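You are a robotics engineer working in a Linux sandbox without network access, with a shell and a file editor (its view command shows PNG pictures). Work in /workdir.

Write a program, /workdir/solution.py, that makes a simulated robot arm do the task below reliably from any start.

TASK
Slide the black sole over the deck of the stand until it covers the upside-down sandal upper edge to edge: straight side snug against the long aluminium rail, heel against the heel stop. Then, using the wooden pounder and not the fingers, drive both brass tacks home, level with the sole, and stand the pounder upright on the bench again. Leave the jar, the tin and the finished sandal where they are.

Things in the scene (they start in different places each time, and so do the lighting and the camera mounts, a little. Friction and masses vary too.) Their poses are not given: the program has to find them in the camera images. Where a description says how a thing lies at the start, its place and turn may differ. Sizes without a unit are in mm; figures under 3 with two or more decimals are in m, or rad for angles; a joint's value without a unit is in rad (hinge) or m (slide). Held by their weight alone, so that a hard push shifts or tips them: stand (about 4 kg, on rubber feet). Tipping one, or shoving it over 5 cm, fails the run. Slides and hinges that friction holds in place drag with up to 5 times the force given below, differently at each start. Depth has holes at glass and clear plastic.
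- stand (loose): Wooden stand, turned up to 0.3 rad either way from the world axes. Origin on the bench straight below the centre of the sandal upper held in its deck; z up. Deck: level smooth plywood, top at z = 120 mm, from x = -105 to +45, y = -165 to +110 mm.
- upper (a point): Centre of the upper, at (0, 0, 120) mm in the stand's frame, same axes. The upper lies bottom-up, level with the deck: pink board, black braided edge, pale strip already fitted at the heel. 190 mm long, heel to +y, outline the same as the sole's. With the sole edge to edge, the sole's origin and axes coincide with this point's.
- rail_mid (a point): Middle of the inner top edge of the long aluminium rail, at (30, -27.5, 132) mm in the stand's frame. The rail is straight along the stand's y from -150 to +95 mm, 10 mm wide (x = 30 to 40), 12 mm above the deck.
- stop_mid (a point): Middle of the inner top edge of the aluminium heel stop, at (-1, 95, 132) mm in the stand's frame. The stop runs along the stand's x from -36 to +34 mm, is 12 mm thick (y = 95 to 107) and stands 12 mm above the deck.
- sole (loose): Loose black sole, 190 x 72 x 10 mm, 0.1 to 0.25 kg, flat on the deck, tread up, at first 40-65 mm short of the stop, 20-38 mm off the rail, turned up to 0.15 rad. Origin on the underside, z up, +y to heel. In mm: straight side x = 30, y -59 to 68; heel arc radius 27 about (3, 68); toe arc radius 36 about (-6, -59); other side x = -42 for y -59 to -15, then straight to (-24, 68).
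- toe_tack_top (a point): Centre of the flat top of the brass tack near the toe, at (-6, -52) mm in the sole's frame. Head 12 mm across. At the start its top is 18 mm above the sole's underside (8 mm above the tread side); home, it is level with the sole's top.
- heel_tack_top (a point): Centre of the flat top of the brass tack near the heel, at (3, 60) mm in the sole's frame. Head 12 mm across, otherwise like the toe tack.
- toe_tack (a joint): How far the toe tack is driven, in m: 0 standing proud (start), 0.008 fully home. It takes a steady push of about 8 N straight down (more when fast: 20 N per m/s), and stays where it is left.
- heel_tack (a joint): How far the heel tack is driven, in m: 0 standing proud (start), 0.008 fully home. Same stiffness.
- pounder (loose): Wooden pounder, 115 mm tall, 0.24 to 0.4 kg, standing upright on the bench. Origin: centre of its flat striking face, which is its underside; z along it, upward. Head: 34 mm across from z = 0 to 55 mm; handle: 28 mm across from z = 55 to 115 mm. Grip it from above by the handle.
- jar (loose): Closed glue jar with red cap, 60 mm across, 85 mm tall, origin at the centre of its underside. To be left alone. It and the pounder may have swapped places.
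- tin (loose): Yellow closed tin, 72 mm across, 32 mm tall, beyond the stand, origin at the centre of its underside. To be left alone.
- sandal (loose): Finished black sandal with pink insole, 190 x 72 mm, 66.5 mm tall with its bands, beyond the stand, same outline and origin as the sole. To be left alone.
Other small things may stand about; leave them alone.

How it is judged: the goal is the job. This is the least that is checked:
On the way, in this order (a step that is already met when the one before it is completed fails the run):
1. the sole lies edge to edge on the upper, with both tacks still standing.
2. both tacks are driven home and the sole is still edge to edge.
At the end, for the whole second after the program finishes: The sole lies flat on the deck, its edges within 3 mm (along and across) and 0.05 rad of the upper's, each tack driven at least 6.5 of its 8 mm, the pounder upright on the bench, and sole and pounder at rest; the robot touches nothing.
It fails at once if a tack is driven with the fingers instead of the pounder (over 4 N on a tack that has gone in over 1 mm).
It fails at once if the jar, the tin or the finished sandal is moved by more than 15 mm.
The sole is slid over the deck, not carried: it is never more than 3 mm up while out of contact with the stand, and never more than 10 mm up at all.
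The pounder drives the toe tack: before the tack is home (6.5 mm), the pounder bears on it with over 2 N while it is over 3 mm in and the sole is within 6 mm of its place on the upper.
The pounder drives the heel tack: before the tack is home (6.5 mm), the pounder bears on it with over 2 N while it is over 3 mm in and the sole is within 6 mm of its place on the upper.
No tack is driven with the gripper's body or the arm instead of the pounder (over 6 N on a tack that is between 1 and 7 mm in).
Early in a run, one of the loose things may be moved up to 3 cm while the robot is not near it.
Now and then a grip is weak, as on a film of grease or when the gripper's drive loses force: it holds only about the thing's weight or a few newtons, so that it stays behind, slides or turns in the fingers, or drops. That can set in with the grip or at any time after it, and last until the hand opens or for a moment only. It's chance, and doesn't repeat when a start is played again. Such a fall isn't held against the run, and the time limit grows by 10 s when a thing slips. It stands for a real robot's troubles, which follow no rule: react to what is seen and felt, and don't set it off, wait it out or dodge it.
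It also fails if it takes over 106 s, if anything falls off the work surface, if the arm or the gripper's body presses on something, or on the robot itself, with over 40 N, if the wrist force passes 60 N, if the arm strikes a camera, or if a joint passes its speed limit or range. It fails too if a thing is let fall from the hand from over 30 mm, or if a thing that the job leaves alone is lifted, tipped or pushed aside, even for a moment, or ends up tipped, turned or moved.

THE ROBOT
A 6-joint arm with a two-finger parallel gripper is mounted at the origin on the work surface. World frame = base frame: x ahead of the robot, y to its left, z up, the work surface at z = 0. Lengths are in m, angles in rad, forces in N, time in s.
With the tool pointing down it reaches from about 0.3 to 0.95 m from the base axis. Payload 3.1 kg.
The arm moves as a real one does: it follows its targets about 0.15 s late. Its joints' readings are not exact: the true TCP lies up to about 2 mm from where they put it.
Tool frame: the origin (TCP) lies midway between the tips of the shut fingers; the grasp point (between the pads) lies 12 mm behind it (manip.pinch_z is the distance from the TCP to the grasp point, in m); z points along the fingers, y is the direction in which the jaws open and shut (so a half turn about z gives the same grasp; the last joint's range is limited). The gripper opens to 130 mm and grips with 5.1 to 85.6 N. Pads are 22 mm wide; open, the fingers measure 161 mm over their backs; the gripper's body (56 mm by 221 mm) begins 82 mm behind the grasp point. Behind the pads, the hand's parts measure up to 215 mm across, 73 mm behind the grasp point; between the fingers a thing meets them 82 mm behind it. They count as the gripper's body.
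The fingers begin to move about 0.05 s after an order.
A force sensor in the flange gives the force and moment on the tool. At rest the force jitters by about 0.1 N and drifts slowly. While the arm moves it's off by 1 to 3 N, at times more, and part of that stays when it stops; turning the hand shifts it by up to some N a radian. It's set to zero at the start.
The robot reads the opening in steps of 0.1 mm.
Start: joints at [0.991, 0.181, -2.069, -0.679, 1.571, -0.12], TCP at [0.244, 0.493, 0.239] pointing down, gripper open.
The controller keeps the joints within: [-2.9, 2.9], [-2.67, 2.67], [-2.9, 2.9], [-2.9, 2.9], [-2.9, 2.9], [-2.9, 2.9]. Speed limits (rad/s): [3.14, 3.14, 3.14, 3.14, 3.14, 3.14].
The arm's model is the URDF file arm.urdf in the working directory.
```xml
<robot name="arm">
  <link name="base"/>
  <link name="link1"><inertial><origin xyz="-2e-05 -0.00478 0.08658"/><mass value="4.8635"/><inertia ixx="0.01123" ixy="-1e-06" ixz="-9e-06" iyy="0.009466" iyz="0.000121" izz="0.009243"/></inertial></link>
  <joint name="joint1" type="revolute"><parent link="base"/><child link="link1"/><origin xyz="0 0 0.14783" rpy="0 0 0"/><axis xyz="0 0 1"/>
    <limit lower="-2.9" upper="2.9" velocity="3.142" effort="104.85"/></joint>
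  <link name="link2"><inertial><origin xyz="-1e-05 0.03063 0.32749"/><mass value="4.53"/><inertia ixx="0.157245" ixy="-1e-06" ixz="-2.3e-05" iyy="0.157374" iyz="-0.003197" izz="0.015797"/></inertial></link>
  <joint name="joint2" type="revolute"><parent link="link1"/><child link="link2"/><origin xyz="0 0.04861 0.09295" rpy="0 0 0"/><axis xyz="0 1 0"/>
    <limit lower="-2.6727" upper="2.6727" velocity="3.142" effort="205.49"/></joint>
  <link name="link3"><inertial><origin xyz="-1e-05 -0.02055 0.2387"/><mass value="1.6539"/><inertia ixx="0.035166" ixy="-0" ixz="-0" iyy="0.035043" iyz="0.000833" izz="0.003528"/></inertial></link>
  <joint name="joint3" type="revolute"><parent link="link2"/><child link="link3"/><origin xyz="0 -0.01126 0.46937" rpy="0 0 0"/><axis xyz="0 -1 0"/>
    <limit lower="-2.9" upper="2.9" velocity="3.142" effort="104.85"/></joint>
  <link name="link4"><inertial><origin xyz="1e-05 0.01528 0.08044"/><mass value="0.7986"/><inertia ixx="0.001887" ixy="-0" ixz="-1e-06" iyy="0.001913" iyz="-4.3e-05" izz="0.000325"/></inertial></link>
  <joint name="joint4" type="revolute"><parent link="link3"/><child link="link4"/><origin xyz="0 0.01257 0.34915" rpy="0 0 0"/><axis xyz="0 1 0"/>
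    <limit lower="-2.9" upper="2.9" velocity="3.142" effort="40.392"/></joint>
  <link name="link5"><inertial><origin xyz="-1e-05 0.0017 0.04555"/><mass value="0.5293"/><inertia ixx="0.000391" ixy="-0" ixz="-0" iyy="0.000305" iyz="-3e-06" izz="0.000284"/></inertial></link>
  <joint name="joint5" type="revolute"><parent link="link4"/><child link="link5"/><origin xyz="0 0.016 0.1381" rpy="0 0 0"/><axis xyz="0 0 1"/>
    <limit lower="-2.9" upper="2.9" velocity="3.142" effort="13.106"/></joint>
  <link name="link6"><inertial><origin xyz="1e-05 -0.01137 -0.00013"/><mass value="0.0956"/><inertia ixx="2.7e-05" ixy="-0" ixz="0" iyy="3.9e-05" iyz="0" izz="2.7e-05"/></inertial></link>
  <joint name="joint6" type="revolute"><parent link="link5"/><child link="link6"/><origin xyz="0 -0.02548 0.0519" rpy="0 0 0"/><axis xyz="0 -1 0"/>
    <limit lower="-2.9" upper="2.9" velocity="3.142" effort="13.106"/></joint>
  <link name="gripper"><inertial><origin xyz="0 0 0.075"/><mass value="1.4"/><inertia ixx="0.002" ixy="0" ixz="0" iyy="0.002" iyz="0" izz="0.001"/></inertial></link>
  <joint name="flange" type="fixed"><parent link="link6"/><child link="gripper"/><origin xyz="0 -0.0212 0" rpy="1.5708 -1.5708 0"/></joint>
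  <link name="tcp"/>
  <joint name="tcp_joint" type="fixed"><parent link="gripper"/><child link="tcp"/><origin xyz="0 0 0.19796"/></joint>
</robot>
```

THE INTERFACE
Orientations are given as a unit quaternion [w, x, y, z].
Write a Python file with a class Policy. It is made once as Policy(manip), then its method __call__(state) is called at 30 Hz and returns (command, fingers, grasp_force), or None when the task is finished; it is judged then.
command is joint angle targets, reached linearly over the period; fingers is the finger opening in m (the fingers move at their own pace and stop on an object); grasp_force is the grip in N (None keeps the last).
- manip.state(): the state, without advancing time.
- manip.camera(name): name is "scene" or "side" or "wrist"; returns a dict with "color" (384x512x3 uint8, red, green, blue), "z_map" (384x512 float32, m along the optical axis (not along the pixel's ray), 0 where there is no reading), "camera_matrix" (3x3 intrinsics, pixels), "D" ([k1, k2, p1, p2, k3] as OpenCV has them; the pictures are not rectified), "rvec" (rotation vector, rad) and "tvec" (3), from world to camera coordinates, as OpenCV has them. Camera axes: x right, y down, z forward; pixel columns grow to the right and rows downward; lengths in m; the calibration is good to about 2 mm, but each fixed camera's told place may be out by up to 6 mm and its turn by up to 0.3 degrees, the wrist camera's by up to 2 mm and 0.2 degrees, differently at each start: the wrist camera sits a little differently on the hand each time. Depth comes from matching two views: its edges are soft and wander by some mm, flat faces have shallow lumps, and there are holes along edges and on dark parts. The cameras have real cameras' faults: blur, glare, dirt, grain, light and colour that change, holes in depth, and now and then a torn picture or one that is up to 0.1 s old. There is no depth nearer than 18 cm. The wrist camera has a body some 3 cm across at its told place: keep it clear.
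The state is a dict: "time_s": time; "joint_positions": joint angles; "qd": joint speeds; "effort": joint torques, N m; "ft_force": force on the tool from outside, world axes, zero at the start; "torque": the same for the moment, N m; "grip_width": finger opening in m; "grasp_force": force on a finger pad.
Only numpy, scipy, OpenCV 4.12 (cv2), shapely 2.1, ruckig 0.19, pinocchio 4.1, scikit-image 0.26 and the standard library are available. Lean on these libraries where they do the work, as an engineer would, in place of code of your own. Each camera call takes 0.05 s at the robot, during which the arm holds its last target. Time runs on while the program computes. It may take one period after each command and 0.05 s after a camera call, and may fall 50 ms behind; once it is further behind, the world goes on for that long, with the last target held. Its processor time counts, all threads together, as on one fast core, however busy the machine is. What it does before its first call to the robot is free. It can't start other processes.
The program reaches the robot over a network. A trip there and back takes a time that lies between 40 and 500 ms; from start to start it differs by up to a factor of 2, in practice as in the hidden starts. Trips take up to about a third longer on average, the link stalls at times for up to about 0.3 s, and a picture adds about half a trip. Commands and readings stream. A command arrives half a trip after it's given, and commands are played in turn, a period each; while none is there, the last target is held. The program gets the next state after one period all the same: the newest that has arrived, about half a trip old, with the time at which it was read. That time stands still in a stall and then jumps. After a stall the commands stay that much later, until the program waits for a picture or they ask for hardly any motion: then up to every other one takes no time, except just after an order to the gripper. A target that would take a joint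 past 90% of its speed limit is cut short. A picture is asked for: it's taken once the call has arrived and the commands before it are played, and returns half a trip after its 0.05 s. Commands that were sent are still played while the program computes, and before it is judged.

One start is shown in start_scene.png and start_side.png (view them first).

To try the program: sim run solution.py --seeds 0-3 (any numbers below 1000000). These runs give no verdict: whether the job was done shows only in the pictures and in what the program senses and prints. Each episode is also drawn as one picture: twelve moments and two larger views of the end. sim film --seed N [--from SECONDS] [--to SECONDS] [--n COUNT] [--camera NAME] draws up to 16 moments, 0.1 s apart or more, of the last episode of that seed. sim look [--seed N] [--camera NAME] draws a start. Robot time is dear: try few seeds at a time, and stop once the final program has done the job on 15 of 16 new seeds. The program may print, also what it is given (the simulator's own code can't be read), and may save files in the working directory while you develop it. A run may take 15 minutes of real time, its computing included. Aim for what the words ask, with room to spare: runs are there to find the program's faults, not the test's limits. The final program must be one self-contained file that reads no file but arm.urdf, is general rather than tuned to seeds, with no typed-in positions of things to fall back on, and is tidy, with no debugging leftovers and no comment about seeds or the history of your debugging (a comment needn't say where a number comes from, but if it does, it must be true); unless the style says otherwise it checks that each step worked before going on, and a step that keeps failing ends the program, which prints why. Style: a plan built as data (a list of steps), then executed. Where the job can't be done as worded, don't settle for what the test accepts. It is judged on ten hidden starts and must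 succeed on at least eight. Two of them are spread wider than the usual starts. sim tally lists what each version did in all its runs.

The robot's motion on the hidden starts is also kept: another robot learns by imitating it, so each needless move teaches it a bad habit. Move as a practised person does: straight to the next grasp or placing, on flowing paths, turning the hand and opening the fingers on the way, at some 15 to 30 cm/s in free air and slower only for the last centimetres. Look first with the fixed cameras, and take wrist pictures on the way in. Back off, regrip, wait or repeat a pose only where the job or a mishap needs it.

```bash
cd /workdir; ls -la; sim --help; nproc; python3 -V
```

View /workdir/start_scene.png

View /workdir/start_side.png

```text
total 708
drwxr-xr-x  3 agent agent   4096 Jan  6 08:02 .
drwxr-xr-x 23 root  root    4096 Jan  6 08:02 ..
-rw-r--r--  1 agent agent   3044 Jan  1  1970 arm.urdf
drwxr-xr-x  2 agent agent   4096 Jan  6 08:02 pics
-rw-r--r--  1 agent agent 454449 Jan  1  1970 start_scene.png
-rw-r--r--  1 agent agent 251618 Jan  1  1970 start_side.png
usage: sim [-h] {run,look,film,tally} ...

positional arguments:
  {run,look,film,tally}

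options:
  -h, --help            show this help message and exit
4
Python 3.13.15
```

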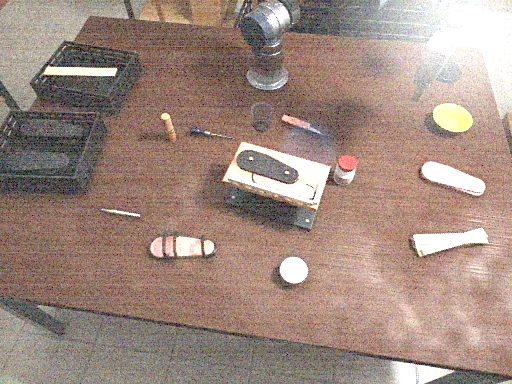

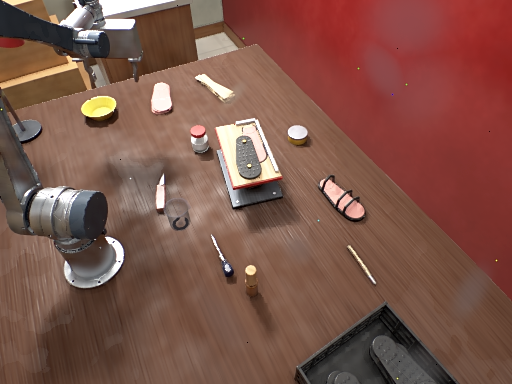

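```bash
cd /workdir; sim run --help; sim look --help; sim film --help; ls pics; cat arm.urdf | head -5; sim tally
```

```bash
cd /workdir; python3 -c "
import cv2
a=cv2.imread('start_scene.png');b=cv2.imread('start_side.png')
a=cv2.resize(a[100:260,150:380],None,fx=4,fy=4,interpolation=cv2.INTER_CUBIC);b=cv2.resize(b[90:310,170:350],None,fx=4,fy=4,interpolation=cv2.INTER_CUBIC)
cv2.imwrite('/tmp/a.png',a);cv2.imwrite('/tmp/b.png',b)"; python3 -c "import matplotlib"; pip list 2>/dev/null
```

View /tmp/b.png

```text
usage: sim run [-h] [--seeds SEEDS] [--film] program

positional arguments:
  program

options:
  -h, --help     show this help message and exit
  --seeds SEEDS
  --film
usage: sim look [-h] [--seed SEED] [--camera CAMERA]

options:
  -h, --help       show this help message and exit
  --seed SEED
  --camera CAMERA
usage: sim film [-h] [--seed SEED] [--from START] [--to STOP] [--n N]
                [--camera CAMERA]

options:
  -h, --help       show this help message and exit
  --seed SEED
  --from START
  --to STOP
  --n N
  --camera CAMERA
<robot name="arm">
  <link name="base"/>
  <link name="link1"><inertial><origin xyz="-2e-05 -0.00478 0.08658"/><mass value="4.8635"/><inertia ixx="0.01123" ixy="-1e-06" ixz="-9e-06" iyy="0.009466" iyz="0.000121" izz="0.009243"/></inertial></link>
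  <joint name="joint1" type="revolute"><parent link="base"/><child link="link1"/><origin xyz="0 0 0.14783" rpy="0 0 0"/><axis xyz="0 0 1"/>
    <limit lower="-2.9" upper="2.9" velocity="3.142" effort="104.85"/></joint>
no runs yet
```

```text
Traceback (most recent call last):
  File "<string>", line 1, in <module>
    import matplotlib
ModuleNotFoundError: No module named 'matplotlib'
```

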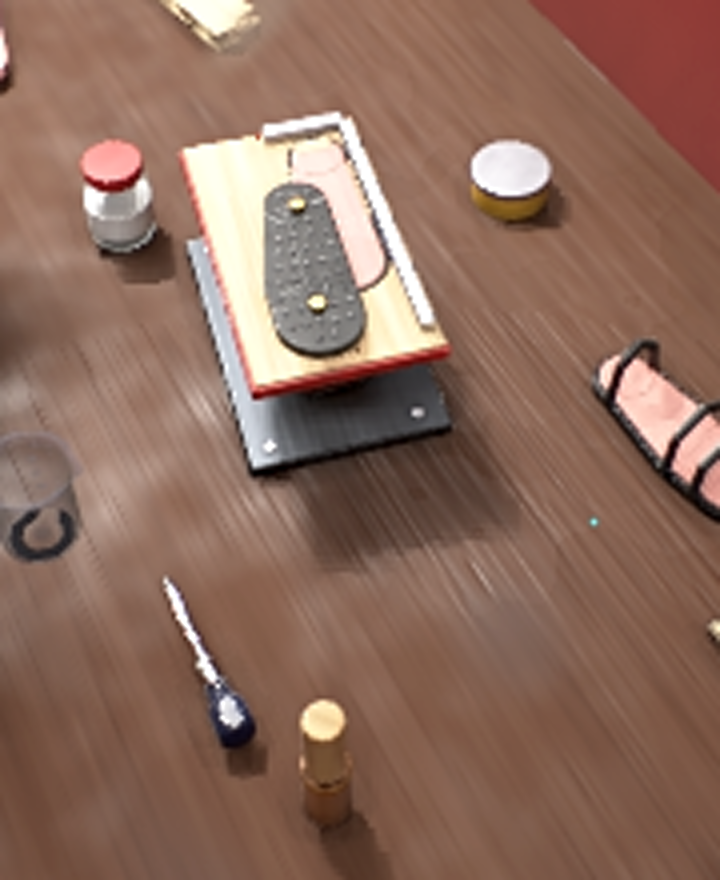

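```bash
cd /workdir; mkdir -p data; cat > cap.py <<'E'
import numpy as np, pickle, time, os
class Policy:
    def __init__(s, m):
        s.m=m; s.n=0
        print([a for a in dir(m) if not a.startswith('__')], m.pinch_z)
    def __call__(s, st):
        print(st)
        d={}
        for c in ('scene','side','wrist'):
            d[c]=s.m.camera(c); print(c, s.m.state()['time_s'])
        d['st']=st
        k=len(os.listdir('data'))
        pickle.dump(d,open(f'data/cap_{int(time.time()*1000)%10**8}.pkl','wb'))
        for c in ('scene','side','wrist'):
            print({k:v for k,v in d[c].items() if k not in('color','z_map')})
        return None
E
time sim run cap.py --seeds 0-1; ls data pics; sim look --seed 2; sim tally
```

```text
seed 0: ran (1.95 s)
  peaks (forces smoothed over 0.04 s; joint_speed as a share of its limit): {'wrist_N': 0.02, 'joint_speed': 0.0}
  printed:
    ['Unreachable', 'camera', 'pinch_z', 'state'] 0.0115
    {'time_s': 0.0, 'joint_positions': array([ 0.99110663,  0.18481234, -2.06934596, -0.67681633,  1.57076972,
           -0.12014199]), 'qd': array([ 0.00033815, -0.00027247, -0.00040488, -0.00108406, -0.00092098,
            0.00010279]), 'effort': array([-1.35611718e+00, -2.19414358e+01,  1.84743792e+01, -4.45617889e+00,
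            2.65088230e-01,  1.16010799e-02]), 'ft_force': array([0., 0., 0.]), 'torque': array([-8.57585861e-05, -1.20665070e-03,  7.29915560e-04]), 'grasp_force': 0.0, 'grip_width': 0.13035}
    scene 0.1583
    side 0.375
    wrist 0.6
    {'camera_matrix': array([[395.352,   0.   , 253.036],
           [  0.   , 395.352, 173.66 ],
           [  0.   ,   0.   ,   1.   ]]), 'D': array([0., 0., 0., 0., 0.]), 'rvec': array([ 1.74178135,  2.06221079, -0.6070088 ]), 'tvec': array([ 0.05896122, -0.39705445,  1.54318099])}
    {'camera_matrix': array([[383.36,   0.  , 257.02],
           [  0.  , 383.36, 168.46],
           [  0.  ,   0.  ,   1.  ]]), 'D': array([ 0.16, -0.22,  0.  ,  0.  ,  0.  ]), 'rvec': array([ 2.32799816, -0.54754435,  0.22621019]), 'tvec': array([-0.49155775,  0.25973417,  1.10158668])}
    {'camera_matrix': array([[488.  ,   0.  , 255.58],
           [  0.  , 488.  , 200.78],
           [  0.  ,   0.  ,   1.  ]]), 'D': array([0.0198, 0.    , 0.    , 0.    , 0.    ]), 'rvec': array([-2.8320173 ,  0.66199152,  0.08004594]), 'tvec': array([0.00796995, 0.50231059, 0.55016098])}
seed 1: ran (2.08 s)
  peaks (forces smoothed over 0.04 s; joint_speed as a share of its limit): {'wrist_N': 0.02, 'joint_speed': 0.0}
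  printed:
    ['Unreachable', 'camera', 'pinch_z', 'state'] 0.0115
    {'time_s': 0.0, 'joint_positions': array([ 0.99113431,  0.1848377 , -2.06938456, -0.67684387,  1.57077753,
           -0.12006879]), 'qd': array([-0.00039398,  0.00024363, -0.00024873, -0.00068749,  0.00111631,
            0.00102657]), 'effort': array([ -1.34983554, -21.97942081,  18.48871605,  -4.45187704,
             0.29709806,   0.02698938]), 'ft_force': array([0., 0., 0.]), 'torque': array([0.01398577, 0.00932331, 0.00526999]), 'grasp_force': 0.0, 'grip_width': 0.13035}
    scene 0.1833
    side 0.45
    wrist 0.7167
    {'camera_matrix': array([[395.352,   0.   , 253.036],
           [  0.   , 395.352, 173.66 ],
           [  0.   ,   0.   ,   1.   ]]), 'D': array([0., 0., 0., 0., 0.]), 'rvec': array([ 1.77828854,  2.00684875, -0.60350058]), 'tvec': array([ 0.0246595 , -0.40145994,  1.51695166])}
    {'camera_matrix': array([[383.36,   0.  , 257.02],
           [  0.  , 383.36, 168.46],
           [  0.  ,   0.  ,   1.  ]]), 'D': array([ 0.16, -0.22,  0.  ,  0.  ,  0.  ]), 'rvec': array([ 2.32673005, -0.59081163,  0.20725934]), 'tvec': array([-0.47503332,  0.28385719,  1.10630941])}
    {'camera_matrix': array([[488.  ,   0.  , 255.58],
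           [  0.  , 488.  , 200.78],
           [  0.  ,   0.  ,   1.  ]]), 'D': array([0.0198, 0.    , 0.    , 0.    , 0.    ]), 'rvec': array([-2.83201883,  0.66199293,  0.08004476]), 'tvec': array([0.00796468, 0.50231126, 0.55016143])}
2 run
data:
cap_22610839.pkl
cap_22611055.pkl

pics:
picture: /workdir/pics/look_1.png
version 1, cap.py: 2 runs, on seeds 0-1; peak wrist force 0 N, highest fall 0 mm, largest shift of a thing to be left alone 0 mm
The program as it stands hasn't run.

real	0m9.185s
user	0m0.038s
sys	0m0.015s
```

```bash
cd /workdir; for s in 3 4 5 6 7 8; do sim look --seed $s; done; ls pics; python3 -c "
import cv2,pickle,glob,numpy as np
print(cv2.imread('pics/look_1.png').shape)
rows=[]
for f in sorted(glob.glob('data/cap*')):
    d=pickle.load(open(f,'rb'))
    rows.append(np.hstack([d[c]['color'][...,::-1] for c in ('scene','side','wrist')]))
    rows.append(np.hstack([cv2.applyColorMap(np.clip(d[c]['z_map']*150,0,255).astype('u1'),cv2.COLORMAP_TURBO) for c in ('scene','side','wrist')]))
    for c in ('scene','side','wrist'):
        R=cv2.Rodrigues(d[c]['rvec'])[0]; print(c,-R.T@d[c]['tvec'],R[2])
cv2.imwrite('/tmp/a.png',np.vstack(rows))
"
```

View /tmp/a.png

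```text
picture: /workdir/pics/look_2.png
picture: /workdir/pics/look_3.png
picture: /workdir/pics/look_4.png
picture: /workdir/pics/look_5.png
picture: /workdir/pics/look_6.png
picture: /workdir/pics/look_7.png
look_1.png
look_2.png
look_3.png
look_4.png
look_5.png
look_6.png
look_7.png
(384, 512, 3)
scene [1.17013225 0.12971703 1.07540701] [-0.53952702 -0.0852137  -0.83764504]
side [ 0.17885025 -0.72980782  0.97876311] [ 0.31228064  0.61570423 -0.72345636]
wrist [0.26705977 0.55746073 0.41590043] [-0.10518571 -0.21157734 -0.97168462]
scene [1.17292567 0.10830327 1.03703244] [-0.55302966 -0.06056144 -0.83095758]
side [ 0.17841695 -0.71547891  0.99318145] [ 0.30874215  0.60868759 -0.73087462]
wrist [0.26706465 0.55745827 0.41590189] [-0.10518459 -0.21157582 -0.97168507]
```

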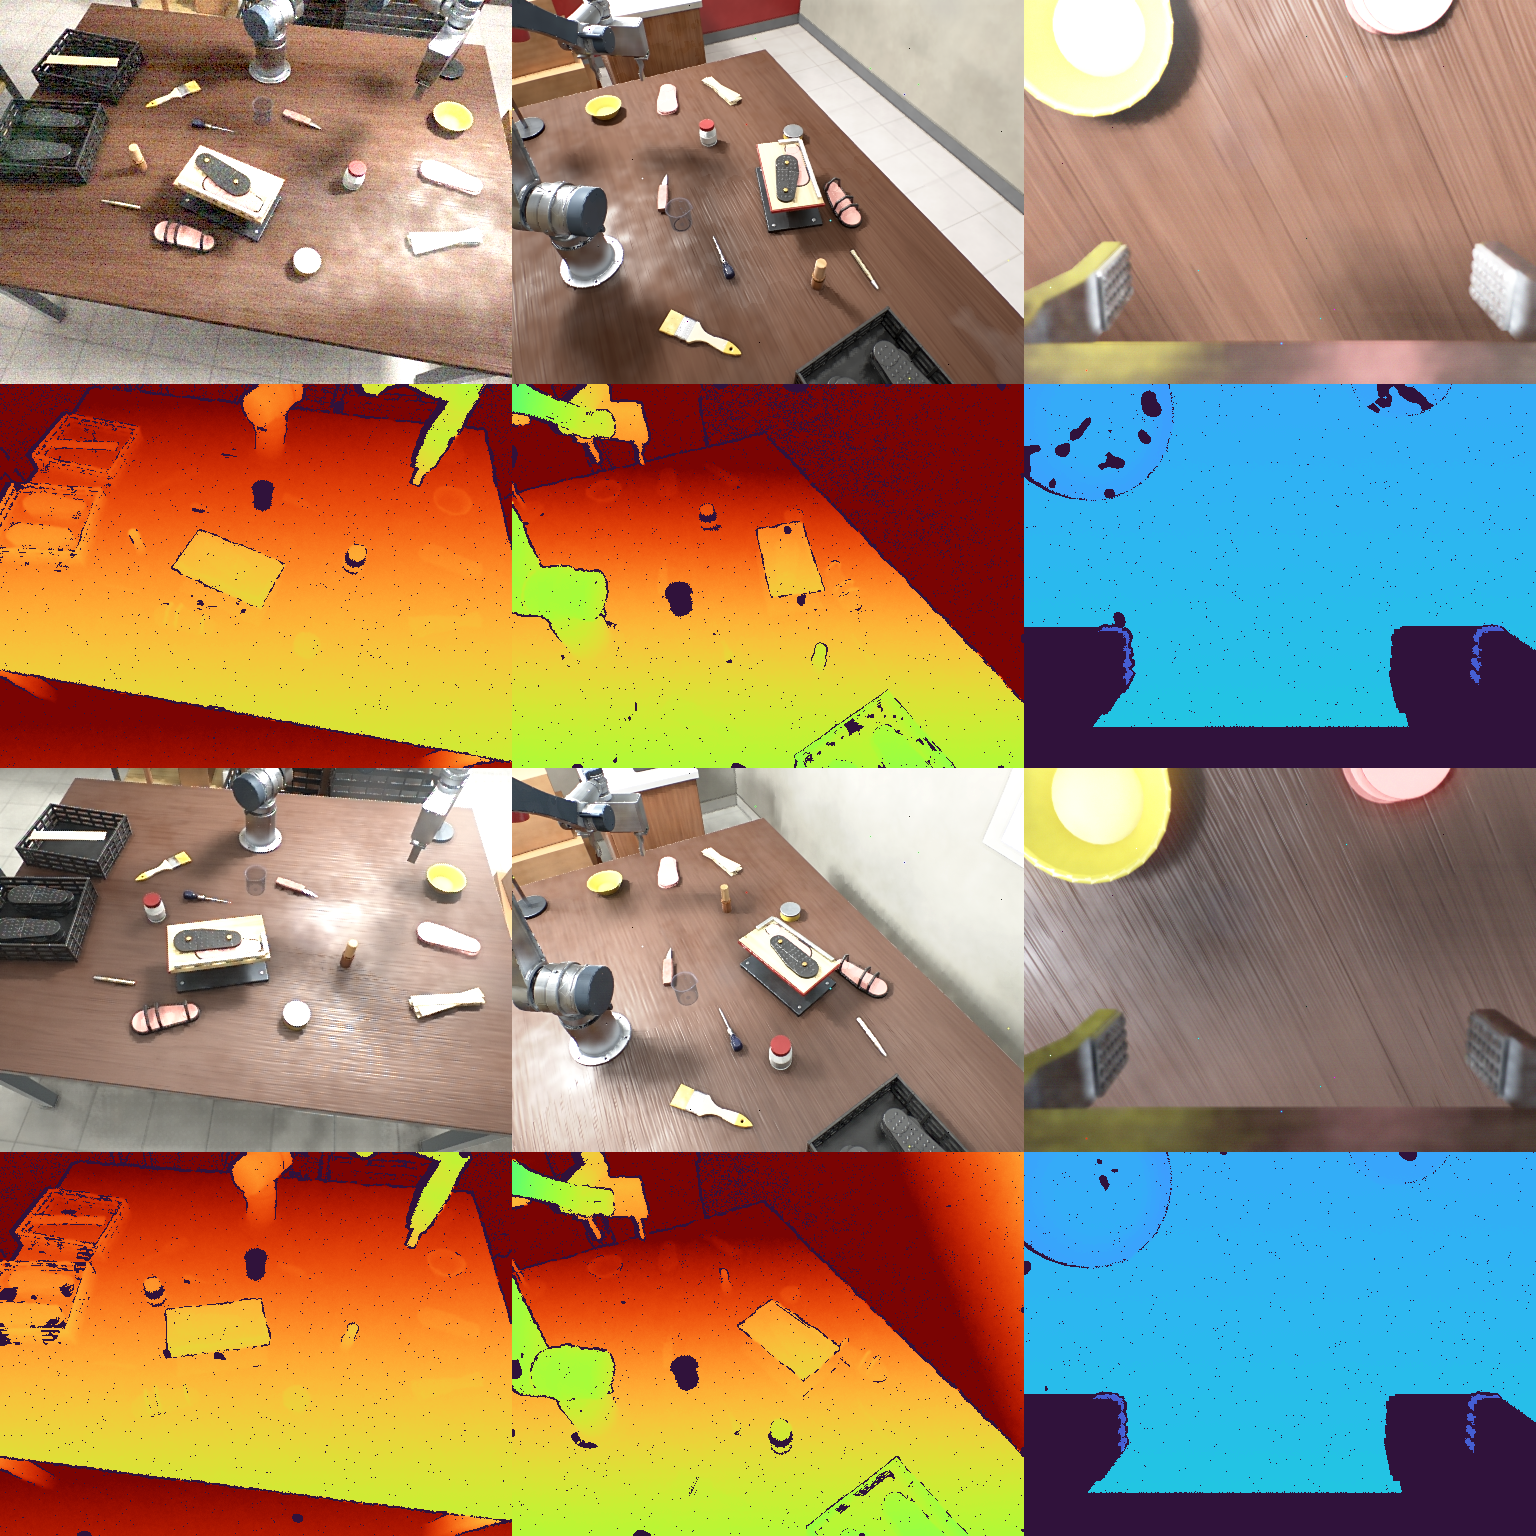

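```bash
cd /workdir; python3 -c "
import cv2,numpy as np
I=[cv2.imread(f'pics/look_{i}.png') for i in range(2,8)]
cv2.imwrite('/tmp/a.png',np.vstack([np.hstack(I[:3]),np.hstack(I[3:])]))
"
```

View /tmp/a.png

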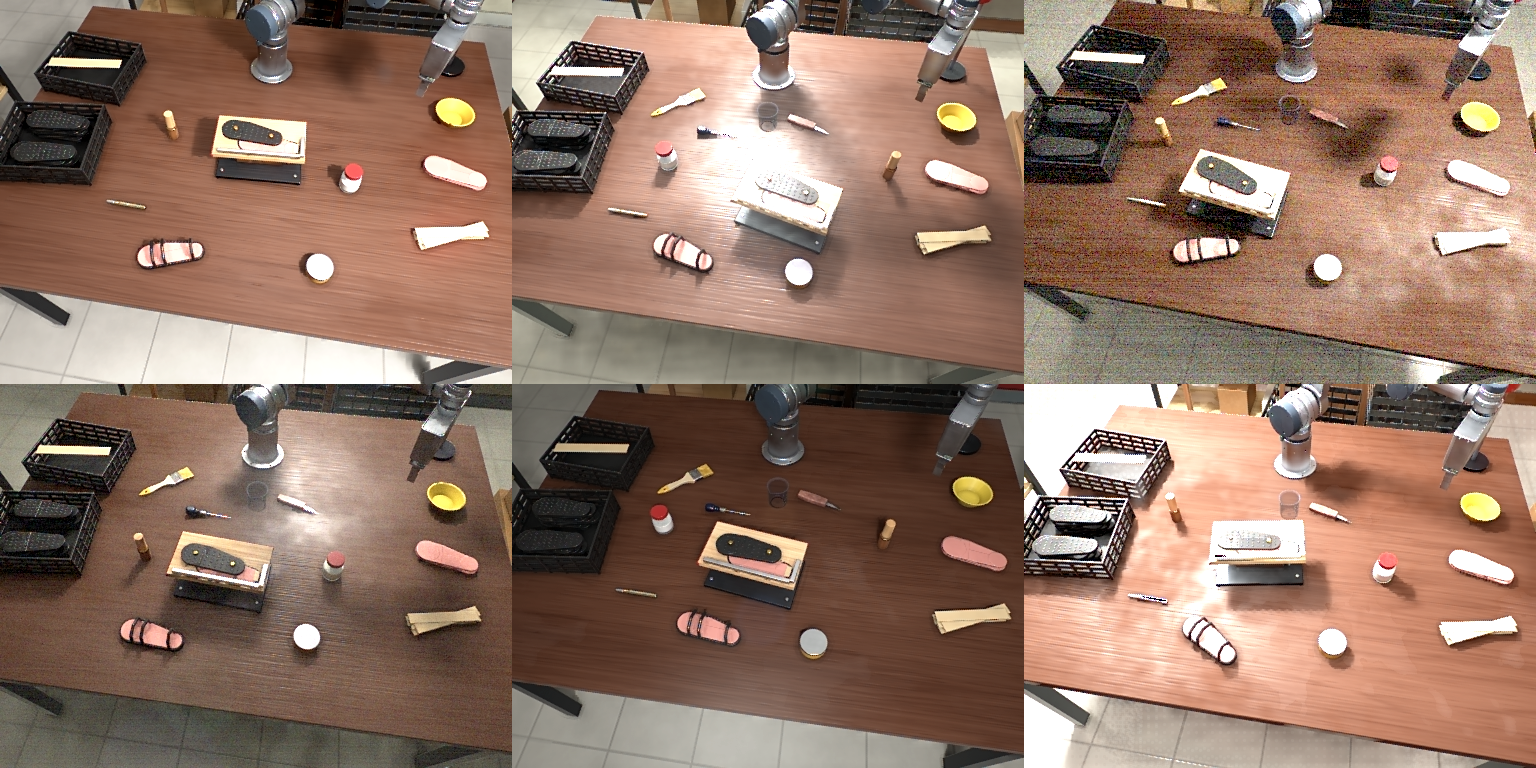

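```bash
cd /workdir; cat > /tmp/t1.py <<'E'
import cv2,pickle,glob,numpy as np, pinocchio as pin
np.set_printoptions(precision=4,suppress=True)
m=pin.buildModelFromUrdf('arm.urdf');dd=m.createData()
rows=[]
for f in sorted(glob.glob('data/cap*')):
    d=pickle.load(open(f,'rb'))
    pin.framesForwardKinematics(m,dd,d['st']['joint_positions']);T=dd.oMf[m.getFrameId('tcp')]
    print(T.translation,T.rotation)
    c=d['wrist'];R=cv2.Rodrigues(c['rvec'])[0]; print('cam in tool',T.rotation.T@(-R.T@c['tvec']-T.translation),T.rotation.T@R.T)
    row=[]
    for c in ('scene','side'):
        c=d[c];R=cv2.Rodrigues(c['rvec'])[0]
        u,v=np.meshgrid(np.arange(512),np.arange(384))
        n=cv2.undistortPoints(np.c_[u.ravel(),v.ravel()].astype('f4')[:,None],c['camera_matrix'],c['D'])[:,0]
        z=c['z_map'].ravel();P=(np.c_[n,np.ones(len(n))]*z[:,None]-c['tvec'])@R;P=P[z>0]
        H=np.full((300,400),-1.)
        i=((P[:,0]-0.1)/.003).astype(int);j=((P[:,1]+.6)/.003).astype(int);k=(i>=0)&(i<300)&(j>=0)&(j<400)
        np.maximum.at(H,(i[k],j[k]),P[k,2])
        print(np.percentile(P[k,2],[10,30,50,70]))
        im=cv2.applyColorMap(np.clip((H+.01)*1600,0,255).astype('u1'),cv2.COLORMAP_TURBO);im[H==-1]=0
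        row.append(cv2.resize(im,None,fx=2,fy=2,interpolation=0))
    rows.append(np.hstack(row))
cv2.imwrite('/tmp/a.png',np.vstack(rows))
E
python3 /tmp/t1.py
```

View /tmp/a.png

```text
[0.2436 0.4924 0.2358] [[ 0.4435  0.8963 -0.0036]
 [ 0.8962 -0.4435 -0.0055]
 [-0.0065 -0.0008 -1.    ]]
cam in tool [ 0.0675 -0.008  -0.1805] [[ 0.0002 -0.9732 -0.23  ]
 [ 1.      0.0002  0.0003]
 [-0.0003 -0.23    0.9732]]
[-0.7389  0.0027  0.0052  0.008 ]
[-0.0074 -0.0048 -0.0027  0.0002]
[0.2436 0.4924 0.2358] [[ 0.4436  0.8962 -0.0036]
 [ 0.8962 -0.4436 -0.0055]
 [-0.0065 -0.0008 -1.    ]]
cam in tool [ 0.0675 -0.008  -0.1805] [[ 0.0003 -0.9732 -0.2299]
 [ 1.      0.0002  0.0003]
 [-0.0003 -0.2299  0.9732]]
[-0.7415 -0.0046 -0.0023 -0.0001]
[-0.0039 -0.0013  0.0007  0.0034]
```

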